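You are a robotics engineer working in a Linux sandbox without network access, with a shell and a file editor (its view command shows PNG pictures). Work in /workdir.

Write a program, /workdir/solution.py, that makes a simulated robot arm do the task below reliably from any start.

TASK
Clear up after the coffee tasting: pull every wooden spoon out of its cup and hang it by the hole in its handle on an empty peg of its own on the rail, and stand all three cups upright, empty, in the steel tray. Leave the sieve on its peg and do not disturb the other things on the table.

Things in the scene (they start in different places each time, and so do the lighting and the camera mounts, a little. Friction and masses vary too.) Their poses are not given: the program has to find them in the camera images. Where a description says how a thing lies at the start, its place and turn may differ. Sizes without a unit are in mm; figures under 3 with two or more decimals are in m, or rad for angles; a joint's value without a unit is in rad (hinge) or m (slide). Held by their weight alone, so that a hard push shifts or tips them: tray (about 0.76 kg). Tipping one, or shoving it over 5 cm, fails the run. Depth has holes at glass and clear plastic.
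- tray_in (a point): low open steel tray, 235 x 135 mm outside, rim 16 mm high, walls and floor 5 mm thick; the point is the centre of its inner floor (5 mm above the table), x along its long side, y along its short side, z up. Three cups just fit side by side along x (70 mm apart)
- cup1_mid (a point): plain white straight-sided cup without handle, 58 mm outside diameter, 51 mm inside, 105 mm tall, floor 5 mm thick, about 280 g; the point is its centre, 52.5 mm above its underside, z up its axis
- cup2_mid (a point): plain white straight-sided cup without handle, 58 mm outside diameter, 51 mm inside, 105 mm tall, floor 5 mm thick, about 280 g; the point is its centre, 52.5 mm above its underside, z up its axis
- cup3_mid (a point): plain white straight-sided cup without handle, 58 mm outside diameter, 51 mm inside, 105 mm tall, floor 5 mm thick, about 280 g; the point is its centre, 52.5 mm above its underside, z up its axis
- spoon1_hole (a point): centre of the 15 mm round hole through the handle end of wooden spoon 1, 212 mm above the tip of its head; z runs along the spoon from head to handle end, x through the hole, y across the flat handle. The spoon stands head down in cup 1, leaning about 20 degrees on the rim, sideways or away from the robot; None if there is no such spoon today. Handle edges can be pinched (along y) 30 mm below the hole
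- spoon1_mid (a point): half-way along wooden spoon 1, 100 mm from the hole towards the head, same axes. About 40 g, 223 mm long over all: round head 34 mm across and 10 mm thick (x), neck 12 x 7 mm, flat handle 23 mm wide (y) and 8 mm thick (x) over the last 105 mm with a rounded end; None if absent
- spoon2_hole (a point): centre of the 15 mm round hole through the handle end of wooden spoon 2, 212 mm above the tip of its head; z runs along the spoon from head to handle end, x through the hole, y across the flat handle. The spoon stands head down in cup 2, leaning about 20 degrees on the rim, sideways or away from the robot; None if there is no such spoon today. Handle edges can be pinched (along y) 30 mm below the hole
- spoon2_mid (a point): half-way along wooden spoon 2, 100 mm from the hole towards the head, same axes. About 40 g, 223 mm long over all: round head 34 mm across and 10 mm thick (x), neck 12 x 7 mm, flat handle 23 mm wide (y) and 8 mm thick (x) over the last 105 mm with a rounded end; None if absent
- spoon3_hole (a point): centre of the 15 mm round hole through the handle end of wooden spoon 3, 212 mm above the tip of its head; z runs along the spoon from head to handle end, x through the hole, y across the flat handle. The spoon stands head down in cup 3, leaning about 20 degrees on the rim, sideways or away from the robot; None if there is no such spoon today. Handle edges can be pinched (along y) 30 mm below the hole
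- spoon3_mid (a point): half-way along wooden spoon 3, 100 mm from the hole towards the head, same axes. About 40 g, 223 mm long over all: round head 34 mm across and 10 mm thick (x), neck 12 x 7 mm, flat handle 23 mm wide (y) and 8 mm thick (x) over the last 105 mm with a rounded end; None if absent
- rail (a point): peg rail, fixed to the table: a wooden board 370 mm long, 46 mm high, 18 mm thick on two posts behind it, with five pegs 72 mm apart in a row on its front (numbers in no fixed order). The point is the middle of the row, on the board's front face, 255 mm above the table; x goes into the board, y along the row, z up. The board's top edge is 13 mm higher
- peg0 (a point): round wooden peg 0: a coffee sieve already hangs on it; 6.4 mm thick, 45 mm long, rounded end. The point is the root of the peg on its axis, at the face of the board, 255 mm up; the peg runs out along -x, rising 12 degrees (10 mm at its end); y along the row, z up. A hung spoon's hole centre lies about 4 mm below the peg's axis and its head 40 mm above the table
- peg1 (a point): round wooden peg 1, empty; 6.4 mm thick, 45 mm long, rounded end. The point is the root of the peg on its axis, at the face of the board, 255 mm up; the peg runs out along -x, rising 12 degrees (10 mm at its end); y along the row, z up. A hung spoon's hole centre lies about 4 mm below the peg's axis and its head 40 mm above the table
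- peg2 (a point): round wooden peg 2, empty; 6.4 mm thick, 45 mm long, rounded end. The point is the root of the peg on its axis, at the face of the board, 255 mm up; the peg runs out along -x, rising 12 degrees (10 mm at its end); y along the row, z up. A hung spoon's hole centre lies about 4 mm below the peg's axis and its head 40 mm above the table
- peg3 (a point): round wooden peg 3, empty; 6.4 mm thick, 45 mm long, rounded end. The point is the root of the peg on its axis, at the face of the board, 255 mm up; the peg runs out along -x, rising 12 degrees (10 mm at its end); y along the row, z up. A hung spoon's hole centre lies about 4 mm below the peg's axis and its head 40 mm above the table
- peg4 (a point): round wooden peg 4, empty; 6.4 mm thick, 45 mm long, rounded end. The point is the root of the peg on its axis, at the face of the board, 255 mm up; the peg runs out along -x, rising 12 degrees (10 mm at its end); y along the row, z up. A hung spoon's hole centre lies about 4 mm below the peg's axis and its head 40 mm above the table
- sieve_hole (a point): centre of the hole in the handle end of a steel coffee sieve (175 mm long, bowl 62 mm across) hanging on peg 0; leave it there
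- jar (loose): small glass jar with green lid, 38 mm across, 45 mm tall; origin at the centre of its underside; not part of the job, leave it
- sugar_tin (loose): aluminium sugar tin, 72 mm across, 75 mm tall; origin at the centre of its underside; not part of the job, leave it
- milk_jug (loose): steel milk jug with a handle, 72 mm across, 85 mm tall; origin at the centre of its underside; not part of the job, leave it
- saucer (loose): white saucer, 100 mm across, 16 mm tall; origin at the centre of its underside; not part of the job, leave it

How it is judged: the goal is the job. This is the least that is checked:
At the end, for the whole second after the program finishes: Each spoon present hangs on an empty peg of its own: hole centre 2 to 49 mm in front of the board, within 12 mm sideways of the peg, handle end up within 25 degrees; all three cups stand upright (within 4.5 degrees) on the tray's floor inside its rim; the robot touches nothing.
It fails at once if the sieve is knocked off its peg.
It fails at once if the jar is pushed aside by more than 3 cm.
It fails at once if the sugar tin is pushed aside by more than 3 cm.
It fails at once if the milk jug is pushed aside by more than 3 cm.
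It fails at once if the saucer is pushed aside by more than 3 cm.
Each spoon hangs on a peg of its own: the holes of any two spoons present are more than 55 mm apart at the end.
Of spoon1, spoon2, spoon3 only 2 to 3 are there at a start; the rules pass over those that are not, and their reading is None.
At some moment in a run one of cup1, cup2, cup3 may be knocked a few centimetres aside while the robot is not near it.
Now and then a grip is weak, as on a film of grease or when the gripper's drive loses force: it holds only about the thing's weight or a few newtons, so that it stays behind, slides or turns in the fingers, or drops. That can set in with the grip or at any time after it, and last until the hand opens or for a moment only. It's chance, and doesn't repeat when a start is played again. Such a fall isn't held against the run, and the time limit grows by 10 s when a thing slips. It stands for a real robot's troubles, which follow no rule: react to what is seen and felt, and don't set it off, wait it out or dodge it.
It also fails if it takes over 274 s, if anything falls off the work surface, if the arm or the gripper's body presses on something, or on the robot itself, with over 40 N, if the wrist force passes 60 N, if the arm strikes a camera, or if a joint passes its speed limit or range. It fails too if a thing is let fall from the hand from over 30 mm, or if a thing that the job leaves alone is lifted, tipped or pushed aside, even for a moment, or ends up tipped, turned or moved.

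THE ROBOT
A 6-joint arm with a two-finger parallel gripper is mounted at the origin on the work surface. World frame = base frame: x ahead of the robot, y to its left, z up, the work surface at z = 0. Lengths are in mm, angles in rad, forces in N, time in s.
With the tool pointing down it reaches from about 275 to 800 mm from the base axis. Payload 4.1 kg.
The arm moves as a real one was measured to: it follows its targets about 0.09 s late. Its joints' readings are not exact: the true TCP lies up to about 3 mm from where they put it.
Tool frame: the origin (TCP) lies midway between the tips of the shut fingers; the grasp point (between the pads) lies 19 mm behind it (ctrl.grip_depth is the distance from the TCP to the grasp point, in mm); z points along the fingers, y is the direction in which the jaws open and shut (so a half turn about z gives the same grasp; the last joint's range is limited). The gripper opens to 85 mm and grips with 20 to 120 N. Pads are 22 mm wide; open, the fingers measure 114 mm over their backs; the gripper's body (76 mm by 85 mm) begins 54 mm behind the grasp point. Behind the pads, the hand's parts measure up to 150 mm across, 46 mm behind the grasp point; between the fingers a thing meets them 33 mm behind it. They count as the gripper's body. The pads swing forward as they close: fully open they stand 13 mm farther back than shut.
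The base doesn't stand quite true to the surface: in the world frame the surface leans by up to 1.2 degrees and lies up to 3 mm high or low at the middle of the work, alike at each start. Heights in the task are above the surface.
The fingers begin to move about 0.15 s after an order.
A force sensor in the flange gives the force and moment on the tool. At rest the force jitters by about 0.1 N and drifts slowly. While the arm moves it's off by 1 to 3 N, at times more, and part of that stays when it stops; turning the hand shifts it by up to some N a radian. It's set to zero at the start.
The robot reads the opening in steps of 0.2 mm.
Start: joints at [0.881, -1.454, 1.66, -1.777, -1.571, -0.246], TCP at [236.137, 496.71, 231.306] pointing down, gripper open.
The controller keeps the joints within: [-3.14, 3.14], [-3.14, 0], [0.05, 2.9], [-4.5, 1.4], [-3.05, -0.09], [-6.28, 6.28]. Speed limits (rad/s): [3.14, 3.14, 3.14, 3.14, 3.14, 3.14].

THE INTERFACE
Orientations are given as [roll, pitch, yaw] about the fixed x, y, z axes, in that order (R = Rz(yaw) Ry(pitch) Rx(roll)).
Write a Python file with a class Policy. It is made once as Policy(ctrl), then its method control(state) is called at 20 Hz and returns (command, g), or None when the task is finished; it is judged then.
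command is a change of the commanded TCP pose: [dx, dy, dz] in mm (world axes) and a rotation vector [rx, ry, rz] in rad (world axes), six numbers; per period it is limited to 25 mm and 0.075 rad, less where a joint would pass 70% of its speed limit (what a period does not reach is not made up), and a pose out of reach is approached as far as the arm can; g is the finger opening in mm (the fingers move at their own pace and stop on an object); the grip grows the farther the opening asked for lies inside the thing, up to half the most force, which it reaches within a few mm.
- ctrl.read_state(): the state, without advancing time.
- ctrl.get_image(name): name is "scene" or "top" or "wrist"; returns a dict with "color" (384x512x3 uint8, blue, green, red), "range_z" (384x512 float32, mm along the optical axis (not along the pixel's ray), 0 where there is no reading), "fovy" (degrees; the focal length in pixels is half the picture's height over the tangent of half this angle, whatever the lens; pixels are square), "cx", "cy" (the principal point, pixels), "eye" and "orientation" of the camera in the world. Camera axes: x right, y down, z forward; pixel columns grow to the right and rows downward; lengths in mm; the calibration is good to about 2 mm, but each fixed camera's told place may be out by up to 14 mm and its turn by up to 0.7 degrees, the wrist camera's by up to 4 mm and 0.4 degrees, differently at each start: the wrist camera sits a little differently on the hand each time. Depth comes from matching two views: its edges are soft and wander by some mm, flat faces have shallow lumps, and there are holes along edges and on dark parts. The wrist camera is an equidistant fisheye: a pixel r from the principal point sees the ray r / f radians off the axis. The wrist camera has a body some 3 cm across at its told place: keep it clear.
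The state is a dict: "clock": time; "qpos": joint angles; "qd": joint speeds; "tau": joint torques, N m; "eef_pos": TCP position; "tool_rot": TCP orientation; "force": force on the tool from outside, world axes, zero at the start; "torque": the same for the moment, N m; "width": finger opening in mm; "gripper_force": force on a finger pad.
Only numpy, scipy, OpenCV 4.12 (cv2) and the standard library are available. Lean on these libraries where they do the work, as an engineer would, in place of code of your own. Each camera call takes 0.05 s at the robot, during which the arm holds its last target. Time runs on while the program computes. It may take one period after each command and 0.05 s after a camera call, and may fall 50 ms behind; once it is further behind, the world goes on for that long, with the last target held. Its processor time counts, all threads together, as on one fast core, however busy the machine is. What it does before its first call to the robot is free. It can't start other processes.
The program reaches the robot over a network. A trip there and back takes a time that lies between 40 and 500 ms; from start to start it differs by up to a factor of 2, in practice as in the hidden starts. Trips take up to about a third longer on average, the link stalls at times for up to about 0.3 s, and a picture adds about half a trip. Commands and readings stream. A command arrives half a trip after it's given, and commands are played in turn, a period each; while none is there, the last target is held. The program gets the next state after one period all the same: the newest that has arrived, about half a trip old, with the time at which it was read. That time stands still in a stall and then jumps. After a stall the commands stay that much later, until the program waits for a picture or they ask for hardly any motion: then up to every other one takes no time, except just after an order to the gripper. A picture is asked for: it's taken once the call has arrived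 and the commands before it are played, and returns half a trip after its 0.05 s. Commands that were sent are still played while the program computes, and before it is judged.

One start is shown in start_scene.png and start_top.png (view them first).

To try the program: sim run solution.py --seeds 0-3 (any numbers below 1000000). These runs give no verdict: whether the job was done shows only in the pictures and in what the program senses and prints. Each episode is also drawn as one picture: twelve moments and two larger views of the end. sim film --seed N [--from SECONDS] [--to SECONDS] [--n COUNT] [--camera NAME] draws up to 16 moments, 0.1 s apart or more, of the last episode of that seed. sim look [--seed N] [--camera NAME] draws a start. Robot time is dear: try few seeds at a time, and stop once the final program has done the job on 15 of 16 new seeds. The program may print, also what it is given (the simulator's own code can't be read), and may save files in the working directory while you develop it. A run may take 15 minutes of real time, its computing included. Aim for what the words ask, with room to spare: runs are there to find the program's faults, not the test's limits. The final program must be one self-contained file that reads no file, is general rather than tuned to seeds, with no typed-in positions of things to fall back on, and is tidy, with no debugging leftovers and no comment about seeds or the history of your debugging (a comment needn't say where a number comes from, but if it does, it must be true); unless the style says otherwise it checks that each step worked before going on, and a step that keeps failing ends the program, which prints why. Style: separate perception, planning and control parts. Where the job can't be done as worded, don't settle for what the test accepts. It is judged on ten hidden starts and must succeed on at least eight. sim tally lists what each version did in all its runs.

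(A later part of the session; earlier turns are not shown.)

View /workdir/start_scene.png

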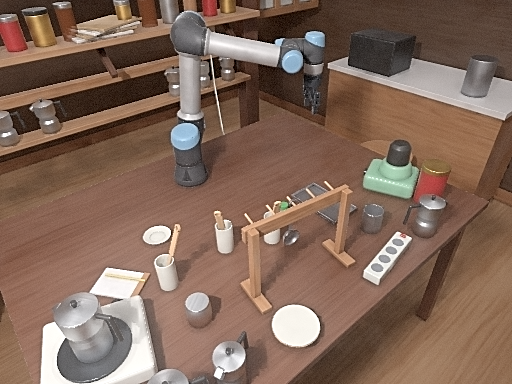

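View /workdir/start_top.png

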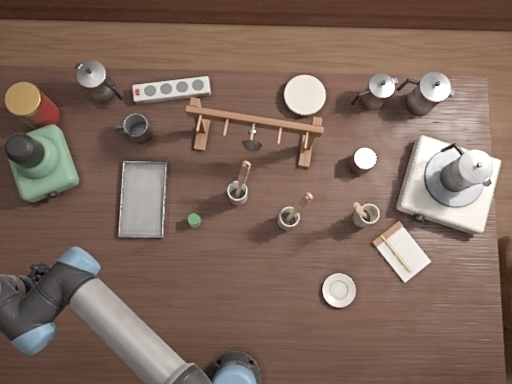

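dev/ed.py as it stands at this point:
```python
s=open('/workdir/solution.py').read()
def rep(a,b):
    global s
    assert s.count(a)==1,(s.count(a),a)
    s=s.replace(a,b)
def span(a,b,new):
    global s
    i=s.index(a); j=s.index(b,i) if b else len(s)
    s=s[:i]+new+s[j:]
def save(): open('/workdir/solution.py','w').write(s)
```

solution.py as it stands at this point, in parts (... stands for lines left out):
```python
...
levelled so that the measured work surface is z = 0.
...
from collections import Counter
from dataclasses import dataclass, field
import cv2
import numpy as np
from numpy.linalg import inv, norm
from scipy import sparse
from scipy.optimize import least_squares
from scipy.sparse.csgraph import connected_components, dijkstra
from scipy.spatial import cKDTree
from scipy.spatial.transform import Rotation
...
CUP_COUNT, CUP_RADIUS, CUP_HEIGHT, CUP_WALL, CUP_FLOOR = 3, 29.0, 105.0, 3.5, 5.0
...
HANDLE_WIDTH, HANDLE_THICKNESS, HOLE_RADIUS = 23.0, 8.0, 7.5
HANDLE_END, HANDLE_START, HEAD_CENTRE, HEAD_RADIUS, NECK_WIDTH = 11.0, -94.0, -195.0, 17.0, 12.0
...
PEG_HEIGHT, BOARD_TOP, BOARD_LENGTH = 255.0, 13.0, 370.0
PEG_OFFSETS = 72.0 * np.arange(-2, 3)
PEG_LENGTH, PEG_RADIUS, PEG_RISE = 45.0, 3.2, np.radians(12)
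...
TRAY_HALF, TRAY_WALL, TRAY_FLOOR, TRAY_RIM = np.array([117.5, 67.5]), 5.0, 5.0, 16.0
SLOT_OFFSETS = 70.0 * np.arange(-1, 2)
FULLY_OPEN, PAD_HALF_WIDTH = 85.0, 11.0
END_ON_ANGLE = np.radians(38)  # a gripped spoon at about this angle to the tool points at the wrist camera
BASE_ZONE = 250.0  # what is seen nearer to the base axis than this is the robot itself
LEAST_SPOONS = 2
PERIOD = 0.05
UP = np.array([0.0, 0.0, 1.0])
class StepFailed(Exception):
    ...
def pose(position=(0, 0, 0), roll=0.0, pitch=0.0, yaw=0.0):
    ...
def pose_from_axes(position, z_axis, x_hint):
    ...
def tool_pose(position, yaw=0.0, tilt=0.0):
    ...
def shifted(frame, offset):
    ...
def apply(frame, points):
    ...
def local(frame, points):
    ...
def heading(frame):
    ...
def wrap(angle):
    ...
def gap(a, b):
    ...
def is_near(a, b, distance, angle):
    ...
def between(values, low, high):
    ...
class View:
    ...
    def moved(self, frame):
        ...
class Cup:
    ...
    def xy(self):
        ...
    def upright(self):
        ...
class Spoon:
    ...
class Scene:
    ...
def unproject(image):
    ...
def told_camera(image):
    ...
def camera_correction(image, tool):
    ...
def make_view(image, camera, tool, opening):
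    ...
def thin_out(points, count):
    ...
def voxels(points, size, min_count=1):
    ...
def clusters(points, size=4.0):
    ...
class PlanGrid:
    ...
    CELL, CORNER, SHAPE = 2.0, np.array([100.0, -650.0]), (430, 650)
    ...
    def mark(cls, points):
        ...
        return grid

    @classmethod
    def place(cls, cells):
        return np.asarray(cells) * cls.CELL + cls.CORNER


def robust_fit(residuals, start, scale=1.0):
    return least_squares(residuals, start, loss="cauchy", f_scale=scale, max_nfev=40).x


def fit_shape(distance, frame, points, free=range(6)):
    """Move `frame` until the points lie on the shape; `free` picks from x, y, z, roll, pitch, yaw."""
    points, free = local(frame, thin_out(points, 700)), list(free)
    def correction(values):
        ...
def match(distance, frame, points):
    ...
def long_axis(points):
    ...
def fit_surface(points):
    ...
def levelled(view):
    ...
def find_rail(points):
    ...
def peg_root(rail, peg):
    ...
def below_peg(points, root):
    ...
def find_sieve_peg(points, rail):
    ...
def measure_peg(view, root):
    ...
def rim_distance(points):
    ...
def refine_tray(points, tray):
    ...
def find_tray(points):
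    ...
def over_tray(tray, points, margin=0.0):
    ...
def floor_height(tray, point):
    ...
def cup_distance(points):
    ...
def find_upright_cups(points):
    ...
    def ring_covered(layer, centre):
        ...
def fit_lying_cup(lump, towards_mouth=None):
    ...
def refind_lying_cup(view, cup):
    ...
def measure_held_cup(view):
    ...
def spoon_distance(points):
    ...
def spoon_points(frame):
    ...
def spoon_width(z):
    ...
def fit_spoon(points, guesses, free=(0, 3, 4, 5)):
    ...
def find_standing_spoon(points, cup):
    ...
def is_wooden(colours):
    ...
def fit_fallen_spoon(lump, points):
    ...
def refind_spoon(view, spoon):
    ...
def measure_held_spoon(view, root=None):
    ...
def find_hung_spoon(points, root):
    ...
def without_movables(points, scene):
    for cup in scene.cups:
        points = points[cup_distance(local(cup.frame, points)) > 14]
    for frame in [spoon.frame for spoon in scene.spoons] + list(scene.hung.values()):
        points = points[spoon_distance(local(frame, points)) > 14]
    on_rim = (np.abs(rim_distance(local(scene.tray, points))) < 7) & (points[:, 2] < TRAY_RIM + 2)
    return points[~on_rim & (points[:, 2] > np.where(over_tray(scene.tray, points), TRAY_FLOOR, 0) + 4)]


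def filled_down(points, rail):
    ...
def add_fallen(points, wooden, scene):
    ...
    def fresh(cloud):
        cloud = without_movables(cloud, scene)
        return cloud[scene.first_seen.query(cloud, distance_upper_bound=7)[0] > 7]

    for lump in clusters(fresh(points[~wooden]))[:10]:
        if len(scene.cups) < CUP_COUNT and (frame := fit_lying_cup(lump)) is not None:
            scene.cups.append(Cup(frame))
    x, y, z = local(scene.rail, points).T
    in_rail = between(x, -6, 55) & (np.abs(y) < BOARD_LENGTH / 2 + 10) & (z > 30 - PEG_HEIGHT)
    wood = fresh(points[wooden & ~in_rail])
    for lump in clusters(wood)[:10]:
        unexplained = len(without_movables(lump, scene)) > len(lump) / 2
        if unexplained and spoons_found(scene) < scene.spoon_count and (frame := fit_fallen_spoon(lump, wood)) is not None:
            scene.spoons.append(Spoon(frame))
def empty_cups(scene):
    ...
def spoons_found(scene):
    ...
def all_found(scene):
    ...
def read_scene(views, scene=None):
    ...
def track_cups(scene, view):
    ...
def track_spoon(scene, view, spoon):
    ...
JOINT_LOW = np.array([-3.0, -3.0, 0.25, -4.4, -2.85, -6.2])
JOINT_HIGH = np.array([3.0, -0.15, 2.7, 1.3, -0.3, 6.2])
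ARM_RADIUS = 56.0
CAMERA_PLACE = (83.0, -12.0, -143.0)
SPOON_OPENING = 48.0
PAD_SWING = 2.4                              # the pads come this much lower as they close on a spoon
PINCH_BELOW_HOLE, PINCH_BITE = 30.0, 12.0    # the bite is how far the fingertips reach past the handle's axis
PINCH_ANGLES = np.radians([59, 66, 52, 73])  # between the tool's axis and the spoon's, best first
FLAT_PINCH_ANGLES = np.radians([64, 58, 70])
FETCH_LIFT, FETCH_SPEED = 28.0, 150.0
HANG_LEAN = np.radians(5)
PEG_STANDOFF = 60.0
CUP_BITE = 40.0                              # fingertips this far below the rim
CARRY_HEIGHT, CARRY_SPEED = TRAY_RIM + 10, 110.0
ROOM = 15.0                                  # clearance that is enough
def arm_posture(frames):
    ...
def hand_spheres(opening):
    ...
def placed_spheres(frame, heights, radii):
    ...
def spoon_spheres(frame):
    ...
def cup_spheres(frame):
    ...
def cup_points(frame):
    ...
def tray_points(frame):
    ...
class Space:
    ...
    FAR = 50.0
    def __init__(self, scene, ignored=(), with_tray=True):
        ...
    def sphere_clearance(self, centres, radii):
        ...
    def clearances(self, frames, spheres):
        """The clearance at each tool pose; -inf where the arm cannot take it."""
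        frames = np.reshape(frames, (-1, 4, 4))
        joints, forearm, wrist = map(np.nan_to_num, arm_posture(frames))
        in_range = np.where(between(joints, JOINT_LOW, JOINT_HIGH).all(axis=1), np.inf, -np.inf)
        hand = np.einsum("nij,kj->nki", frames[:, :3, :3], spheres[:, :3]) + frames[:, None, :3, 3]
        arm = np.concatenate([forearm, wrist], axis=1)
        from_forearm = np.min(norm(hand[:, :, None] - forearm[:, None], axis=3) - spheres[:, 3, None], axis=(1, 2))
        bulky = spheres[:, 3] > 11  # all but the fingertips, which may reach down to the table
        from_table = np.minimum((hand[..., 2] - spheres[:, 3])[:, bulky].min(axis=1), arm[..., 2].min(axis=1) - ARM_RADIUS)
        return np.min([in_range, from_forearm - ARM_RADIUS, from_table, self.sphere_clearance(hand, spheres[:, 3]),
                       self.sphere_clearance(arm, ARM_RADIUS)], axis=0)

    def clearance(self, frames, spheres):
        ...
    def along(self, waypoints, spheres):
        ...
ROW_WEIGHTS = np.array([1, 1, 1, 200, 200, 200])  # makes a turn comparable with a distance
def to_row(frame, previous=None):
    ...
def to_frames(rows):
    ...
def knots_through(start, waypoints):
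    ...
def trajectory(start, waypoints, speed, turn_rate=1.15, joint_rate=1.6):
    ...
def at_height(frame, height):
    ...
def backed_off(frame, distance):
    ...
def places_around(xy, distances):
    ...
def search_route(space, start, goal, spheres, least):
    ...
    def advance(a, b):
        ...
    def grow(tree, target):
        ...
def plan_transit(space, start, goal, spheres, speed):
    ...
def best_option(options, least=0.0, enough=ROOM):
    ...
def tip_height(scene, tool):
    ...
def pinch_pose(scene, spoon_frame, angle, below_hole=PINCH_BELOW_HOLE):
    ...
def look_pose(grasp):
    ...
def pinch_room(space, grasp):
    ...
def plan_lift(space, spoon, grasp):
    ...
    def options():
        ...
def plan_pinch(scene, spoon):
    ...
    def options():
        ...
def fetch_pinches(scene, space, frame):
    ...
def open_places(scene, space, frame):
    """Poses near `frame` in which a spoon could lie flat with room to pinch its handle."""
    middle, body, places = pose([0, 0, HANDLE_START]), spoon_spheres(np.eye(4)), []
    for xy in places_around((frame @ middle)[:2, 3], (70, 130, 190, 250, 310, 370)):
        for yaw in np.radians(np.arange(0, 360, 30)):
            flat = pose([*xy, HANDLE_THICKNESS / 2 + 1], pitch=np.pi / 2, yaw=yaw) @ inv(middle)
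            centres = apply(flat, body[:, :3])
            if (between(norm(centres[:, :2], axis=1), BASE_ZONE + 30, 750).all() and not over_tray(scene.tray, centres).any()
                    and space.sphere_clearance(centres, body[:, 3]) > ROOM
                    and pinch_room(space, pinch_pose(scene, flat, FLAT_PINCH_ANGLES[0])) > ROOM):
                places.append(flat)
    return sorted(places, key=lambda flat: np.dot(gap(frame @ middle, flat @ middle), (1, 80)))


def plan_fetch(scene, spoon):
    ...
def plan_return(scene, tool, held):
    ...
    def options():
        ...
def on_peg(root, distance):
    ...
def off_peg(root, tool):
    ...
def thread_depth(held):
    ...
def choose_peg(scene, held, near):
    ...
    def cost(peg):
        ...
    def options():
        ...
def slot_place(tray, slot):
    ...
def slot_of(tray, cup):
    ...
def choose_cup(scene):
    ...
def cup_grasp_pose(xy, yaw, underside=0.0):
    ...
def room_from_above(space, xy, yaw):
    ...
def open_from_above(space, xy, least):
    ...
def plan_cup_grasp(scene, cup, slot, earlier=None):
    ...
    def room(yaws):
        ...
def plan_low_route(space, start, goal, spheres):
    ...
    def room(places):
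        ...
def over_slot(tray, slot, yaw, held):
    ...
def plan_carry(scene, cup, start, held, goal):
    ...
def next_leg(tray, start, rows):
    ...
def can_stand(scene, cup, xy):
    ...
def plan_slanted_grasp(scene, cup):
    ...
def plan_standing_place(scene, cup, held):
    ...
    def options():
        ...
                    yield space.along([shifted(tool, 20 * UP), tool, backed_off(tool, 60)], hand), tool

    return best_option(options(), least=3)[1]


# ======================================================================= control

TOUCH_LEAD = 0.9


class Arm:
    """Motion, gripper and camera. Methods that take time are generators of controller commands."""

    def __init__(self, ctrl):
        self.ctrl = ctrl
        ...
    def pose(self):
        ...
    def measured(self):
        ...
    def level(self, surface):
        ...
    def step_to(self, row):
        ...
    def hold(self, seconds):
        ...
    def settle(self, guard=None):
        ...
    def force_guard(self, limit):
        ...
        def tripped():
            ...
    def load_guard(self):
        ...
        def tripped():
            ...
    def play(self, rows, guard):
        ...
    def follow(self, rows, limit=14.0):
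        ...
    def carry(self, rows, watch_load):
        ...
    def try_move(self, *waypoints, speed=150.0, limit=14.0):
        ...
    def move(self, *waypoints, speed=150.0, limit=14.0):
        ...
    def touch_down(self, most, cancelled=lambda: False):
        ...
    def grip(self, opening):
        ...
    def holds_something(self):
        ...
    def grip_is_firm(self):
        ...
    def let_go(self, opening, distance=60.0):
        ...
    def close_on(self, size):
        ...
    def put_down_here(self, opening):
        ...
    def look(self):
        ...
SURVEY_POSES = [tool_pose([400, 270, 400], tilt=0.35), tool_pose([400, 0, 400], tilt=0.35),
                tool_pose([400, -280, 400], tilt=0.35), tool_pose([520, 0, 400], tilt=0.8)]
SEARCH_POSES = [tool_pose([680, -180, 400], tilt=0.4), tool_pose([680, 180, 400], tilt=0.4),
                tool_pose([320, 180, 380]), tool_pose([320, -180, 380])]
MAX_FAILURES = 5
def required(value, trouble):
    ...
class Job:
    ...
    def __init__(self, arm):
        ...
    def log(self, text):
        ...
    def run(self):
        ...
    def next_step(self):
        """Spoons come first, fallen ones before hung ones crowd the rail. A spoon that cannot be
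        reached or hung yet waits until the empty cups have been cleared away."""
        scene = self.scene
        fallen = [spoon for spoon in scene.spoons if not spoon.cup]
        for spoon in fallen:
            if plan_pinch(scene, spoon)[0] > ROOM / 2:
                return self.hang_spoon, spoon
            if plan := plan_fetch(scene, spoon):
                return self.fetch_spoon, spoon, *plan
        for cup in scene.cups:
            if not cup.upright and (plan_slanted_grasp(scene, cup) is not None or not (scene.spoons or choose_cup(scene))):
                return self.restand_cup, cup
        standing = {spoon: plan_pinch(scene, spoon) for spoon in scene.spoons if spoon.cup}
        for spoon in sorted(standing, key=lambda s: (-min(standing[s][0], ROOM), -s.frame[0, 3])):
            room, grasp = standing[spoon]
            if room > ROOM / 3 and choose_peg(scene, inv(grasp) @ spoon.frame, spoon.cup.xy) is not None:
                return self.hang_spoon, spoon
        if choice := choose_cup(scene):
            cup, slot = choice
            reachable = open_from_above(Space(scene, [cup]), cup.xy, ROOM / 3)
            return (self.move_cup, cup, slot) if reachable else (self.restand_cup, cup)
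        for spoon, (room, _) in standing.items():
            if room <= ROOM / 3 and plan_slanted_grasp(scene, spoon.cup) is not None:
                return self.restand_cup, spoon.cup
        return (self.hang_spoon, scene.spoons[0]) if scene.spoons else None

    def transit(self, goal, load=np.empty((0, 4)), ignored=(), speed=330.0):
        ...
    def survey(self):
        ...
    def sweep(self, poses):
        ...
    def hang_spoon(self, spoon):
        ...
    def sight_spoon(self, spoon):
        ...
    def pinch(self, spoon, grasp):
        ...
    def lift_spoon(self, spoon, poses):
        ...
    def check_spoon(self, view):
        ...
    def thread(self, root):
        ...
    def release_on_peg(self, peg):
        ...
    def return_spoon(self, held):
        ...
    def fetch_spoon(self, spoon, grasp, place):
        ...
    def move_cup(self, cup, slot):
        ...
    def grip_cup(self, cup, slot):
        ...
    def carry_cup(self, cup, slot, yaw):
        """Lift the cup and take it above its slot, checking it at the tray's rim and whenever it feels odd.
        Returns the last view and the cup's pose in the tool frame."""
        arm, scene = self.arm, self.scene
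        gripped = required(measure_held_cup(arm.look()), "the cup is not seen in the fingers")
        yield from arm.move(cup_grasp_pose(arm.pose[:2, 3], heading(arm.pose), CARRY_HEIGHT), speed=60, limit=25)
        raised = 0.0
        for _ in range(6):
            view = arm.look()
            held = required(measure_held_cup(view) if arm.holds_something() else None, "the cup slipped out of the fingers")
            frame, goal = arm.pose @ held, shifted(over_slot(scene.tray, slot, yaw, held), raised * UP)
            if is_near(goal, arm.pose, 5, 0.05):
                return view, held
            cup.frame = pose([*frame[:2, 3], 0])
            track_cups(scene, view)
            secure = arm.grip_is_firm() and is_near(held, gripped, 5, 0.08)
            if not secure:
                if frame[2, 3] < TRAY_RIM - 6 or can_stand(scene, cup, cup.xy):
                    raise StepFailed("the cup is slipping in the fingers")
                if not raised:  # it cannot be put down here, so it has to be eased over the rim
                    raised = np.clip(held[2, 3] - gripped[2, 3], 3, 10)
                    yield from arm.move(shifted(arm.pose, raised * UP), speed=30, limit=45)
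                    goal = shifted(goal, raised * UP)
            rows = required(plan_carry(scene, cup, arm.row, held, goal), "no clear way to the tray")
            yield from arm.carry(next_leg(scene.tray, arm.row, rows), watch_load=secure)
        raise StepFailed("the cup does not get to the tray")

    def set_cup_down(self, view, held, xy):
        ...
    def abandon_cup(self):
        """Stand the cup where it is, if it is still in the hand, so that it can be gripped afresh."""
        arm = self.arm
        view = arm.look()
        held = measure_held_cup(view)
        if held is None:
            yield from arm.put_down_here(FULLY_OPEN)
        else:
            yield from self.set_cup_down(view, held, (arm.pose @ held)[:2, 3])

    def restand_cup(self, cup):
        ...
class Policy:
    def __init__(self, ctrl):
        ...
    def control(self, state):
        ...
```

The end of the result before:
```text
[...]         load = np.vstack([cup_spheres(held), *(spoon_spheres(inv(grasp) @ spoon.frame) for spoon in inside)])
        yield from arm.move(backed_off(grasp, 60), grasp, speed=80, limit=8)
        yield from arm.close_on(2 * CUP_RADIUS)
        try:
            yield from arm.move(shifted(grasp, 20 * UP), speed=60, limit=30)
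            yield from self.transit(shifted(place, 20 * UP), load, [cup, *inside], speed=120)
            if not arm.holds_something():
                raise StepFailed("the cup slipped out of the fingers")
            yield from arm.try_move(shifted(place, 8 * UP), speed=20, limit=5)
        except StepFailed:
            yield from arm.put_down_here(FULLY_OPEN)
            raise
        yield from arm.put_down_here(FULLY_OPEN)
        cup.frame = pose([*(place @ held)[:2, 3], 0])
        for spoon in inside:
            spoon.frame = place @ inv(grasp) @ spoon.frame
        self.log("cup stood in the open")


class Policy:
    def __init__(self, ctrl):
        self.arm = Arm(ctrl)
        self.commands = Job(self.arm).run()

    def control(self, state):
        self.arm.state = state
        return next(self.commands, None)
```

```bash
cd /workdir/dev && cat > e_tidy.py <<'EOF'
from ed import *
rep('''        if unexplained and spoons_found(scene) < scene.spoon_count and (frame := fit_fallen_spoon(lump, wood)) is not None:
''','''        missing = spoons_found(scene) < scene.spoon_count
        if unexplained and missing and (frame := fit_fallen_spoon(lump, wood)) is not None:
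''')
rep('''        from_table = np.minimum((hand[..., 2] - spheres[:, 3])[:, bulky].min(axis=1), arm[..., 2].min(axis=1) - ARM_RADIUS)
''','''        from_table = np.minimum((hand[..., 2] - spheres[:, 3])[:, bulky].min(axis=1),
                                arm[..., 2].min(axis=1) - ARM_RADIUS)
''')
rep('''            if (between(norm(centres[:, :2], axis=1), BASE_ZONE + 30, 750).all() and not over_tray(scene.tray, centres).any()
''','''            if (between(norm(centres[:, :2], axis=1), BASE_ZONE + 30, 750).all()
                    and not over_tray(scene.tray, centres).any()
''')
rep('''        for cup in scene.cups:
            if not cup.upright and (plan_slanted_grasp(scene, cup) is not None or not (scene.spoons or choose_cup(scene))):
''','''        for cup in (cup for cup in scene.cups if not cup.upright):
            if plan_slanted_grasp(scene, cup) is not None or not (scene.spoons or choose_cup(scene)):
''')
rep('''            held = required(measure_held_cup(view) if arm.holds_something() else None, "the cup slipped out of the fingers")
''','''            held = measure_held_cup(view)
            if held is None or not arm.holds_something():
                raise StepFailed("the cup slipped out of the fingers")
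''')
rep('''def robust_fit(residuals, start, scale=1.0):
    return least_squares(residuals, start, loss="cauchy", f_scale=scale, max_nfev=40).x''','''def robust_fit(residuals, start):
    return least_squares(residuals, start, loss="cauchy", max_nfev=40).x''')
rep('TOUCH_LEAD = 0.9\n','TOUCH_LEAD = 0.9  # how far the target may run ahead of the arm while it feels for a surface\n')
save()
EOF
python3 e_tidy.py && cd .. && awk 'length>120' solution.py; python3 -c "import solution; print('ok')"; python3 -m pyflakes solution.py 2>&1 | head; 
python3 - <<'EOF'
import ast,re
s=open('/workdir/solution.py').read()
t=ast.parse(s)
names=[n.name for n in ast.walk(t) if isinstance(n,(ast.FunctionDef,ast.ClassDef))]
for n in t.body:
    if isinstance(n,ast.Assign):
        for x in ast.walk(n.targets[0]):
            if isinstance(x,ast.Name): names.append(x.id)
print([n for n in names if len(re.findall(r'\b'+n+r'\b',s))<2])
EOF
time sim run solution.py --seeds 100-103
```

```text
ok
['Policy']
seed 100: ran (103.71 s, 1.68 s of it while the program computed)
  peaks (forces smoothed over 0.04 s; joint_speed as a share of its limit): {'wrist_N': 9.54, 'joint_speed': 0.51}
  printed:
       7.8 s  survey: 0 of 3 cups in the tray, 0 of 2 spoons hung, 0 things fallen
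      20.7 s  spoon hung, 27 mm in front of the board
      32.0 s  spoon hung, 27 mm in front of the board
      53.4 s  cup placed, 0.8 mm from the middle of its place
      73.7 s  cup placed, 1.3 mm from the middle of its place
      94.4 s  cup placed, 0.8 mm from the middle of its place
     102.0 s  survey: 3 of 3 cups in the tray, 2 of 2 spoons hung, 0 things fallen
     102.0 s  done: the spoons hang on the rail and the cups stand in the tray
seed 101: ran (128.7 s, 2.19 s of it while the program computed)
  peaks (forces smoothed over 0.04 s; joint_speed as a share of its limit): {'wrist_N': 10.58, 'joint_speed': 0.52}
  printed:
       7.8 s  survey: 0 of 3 cups in the tray, 0 of 3 spoons hung, 0 things fallen
      20.7 s  spoon hung, 26 mm in front of the board
      33.5 s  spoon hung, 27 mm in front of the board
      35.1 s  hang spoon failed: the spoon is no longer where it was
      42.8 s  survey: 0 of 3 cups in the tray, 2 of 3 spoons hung, 0 things fallen
      55.6 s  spoon hung, 26 mm in front of the board
      76.0 s  cup placed, 0.7 mm from the middle of its place
      97.3 s  cup placed, 1.7 mm from the middle of its place
     119.9 s  cup placed, 0.4 mm from the middle of its place
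     127.0 s  survey: 3 of 3 cups in the tray, 3 of 3 spoons hung, 0 things fallen
     127.0 s  done: the spoons hang on the rail and the cups stand in the tray
seed 102: ran (115.87 s, 2.35 s of it while the program computed)
  peaks (forces smoothed over 0.04 s; joint_speed as a share of its limit): {'wrist_N': 8.96, 'joint_speed': 0.51}
  printed:
       7.9 s  survey: 0 of 3 cups in the tray, 0 of 2 spoons hung, 0 things fallen
      10.7 s  hang spoon failed: the spoon is no longer where it was
      18.8 s  survey: 0 of 3 cups in the tray, 0 of 2 spoons hung, 0 things fallen
      32.6 s  spoon hung, 6 mm in front of the board
      45.6 s  spoon hung, 26 mm in front of the board
      64.7 s  cup placed, 1.5 mm from the middle of its place
      84.5 s  cup placed, 1.4 mm from the middle of its place
     107.0 s  cup placed, 1.2 mm from the middle of its place
     114.2 s  survey: 3 of 3 cups in the tray, 2 of 2 spoons hung, 0 things fallen
     114.2 s  done: the spoons hang on the rail and the cups stand in the tray
seed 103: ran (139.4 s, 2.27 s of it while the program computed)
  peaks (forces smoothed over 0.04 s; joint_speed as a share of its limit): {'wrist_N': 9.81, 'joint_speed': 0.52}
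  printed:
       7.7 s  survey: 0 of 3 cups in the tray, 0 of 3 spoons hung, 0 things fallen
      19.6 s  spoon hung, 25 mm in front of the board
      32.6 s  spoon hung, 26 mm in front of the board
      34.9 s  hang spoon failed: the spoon is no longer where it was
      43.5 s  survey: 0 of 3 cups in the tray, 2 of 3 spoons hung, 0 things fallen
      57.5 s  spoon hung, 27 mm in front of the board
      75.7 s  cup placed, 2.2 mm from the middle of its place
      93.1 s  cup placed, 1.6 mm from the middle of its place
     103.6 s  move cup failed: the cup is slipping in the fingers
     111.7 s  survey: 2 of 3 cups in the tray, 3 of 3 spoons hung, 0 things fallen
     130.8 s  cup placed, 1.2 mm from the middle of its place
     137.8 s  survey: 3 of 3 cups in the tray, 3 of 3 spoons hung, 0 things fallen
     137.8 s  done: the spoons hang on the rail and the cups stand in the tray
seed 100 drawn, picture: /workdir/pics/film_36_100.png
seed 101 drawn, picture: /workdir/pics/film_36_101.png
seed 102 drawn, picture: /workdir/pics/film_36_102.png
seed 103 drawn, picture: /workdir/pics/film_36_103.png
4 run

real	4m45.844s
user	0m0.045s
sys	0m0.011s
```

View /workdir/pics/film_36_100.png

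View /workdir/pics/film_36_101.png

View /workdir/pics/film_36_102.png

View /workdir/pics/film_36_103.png

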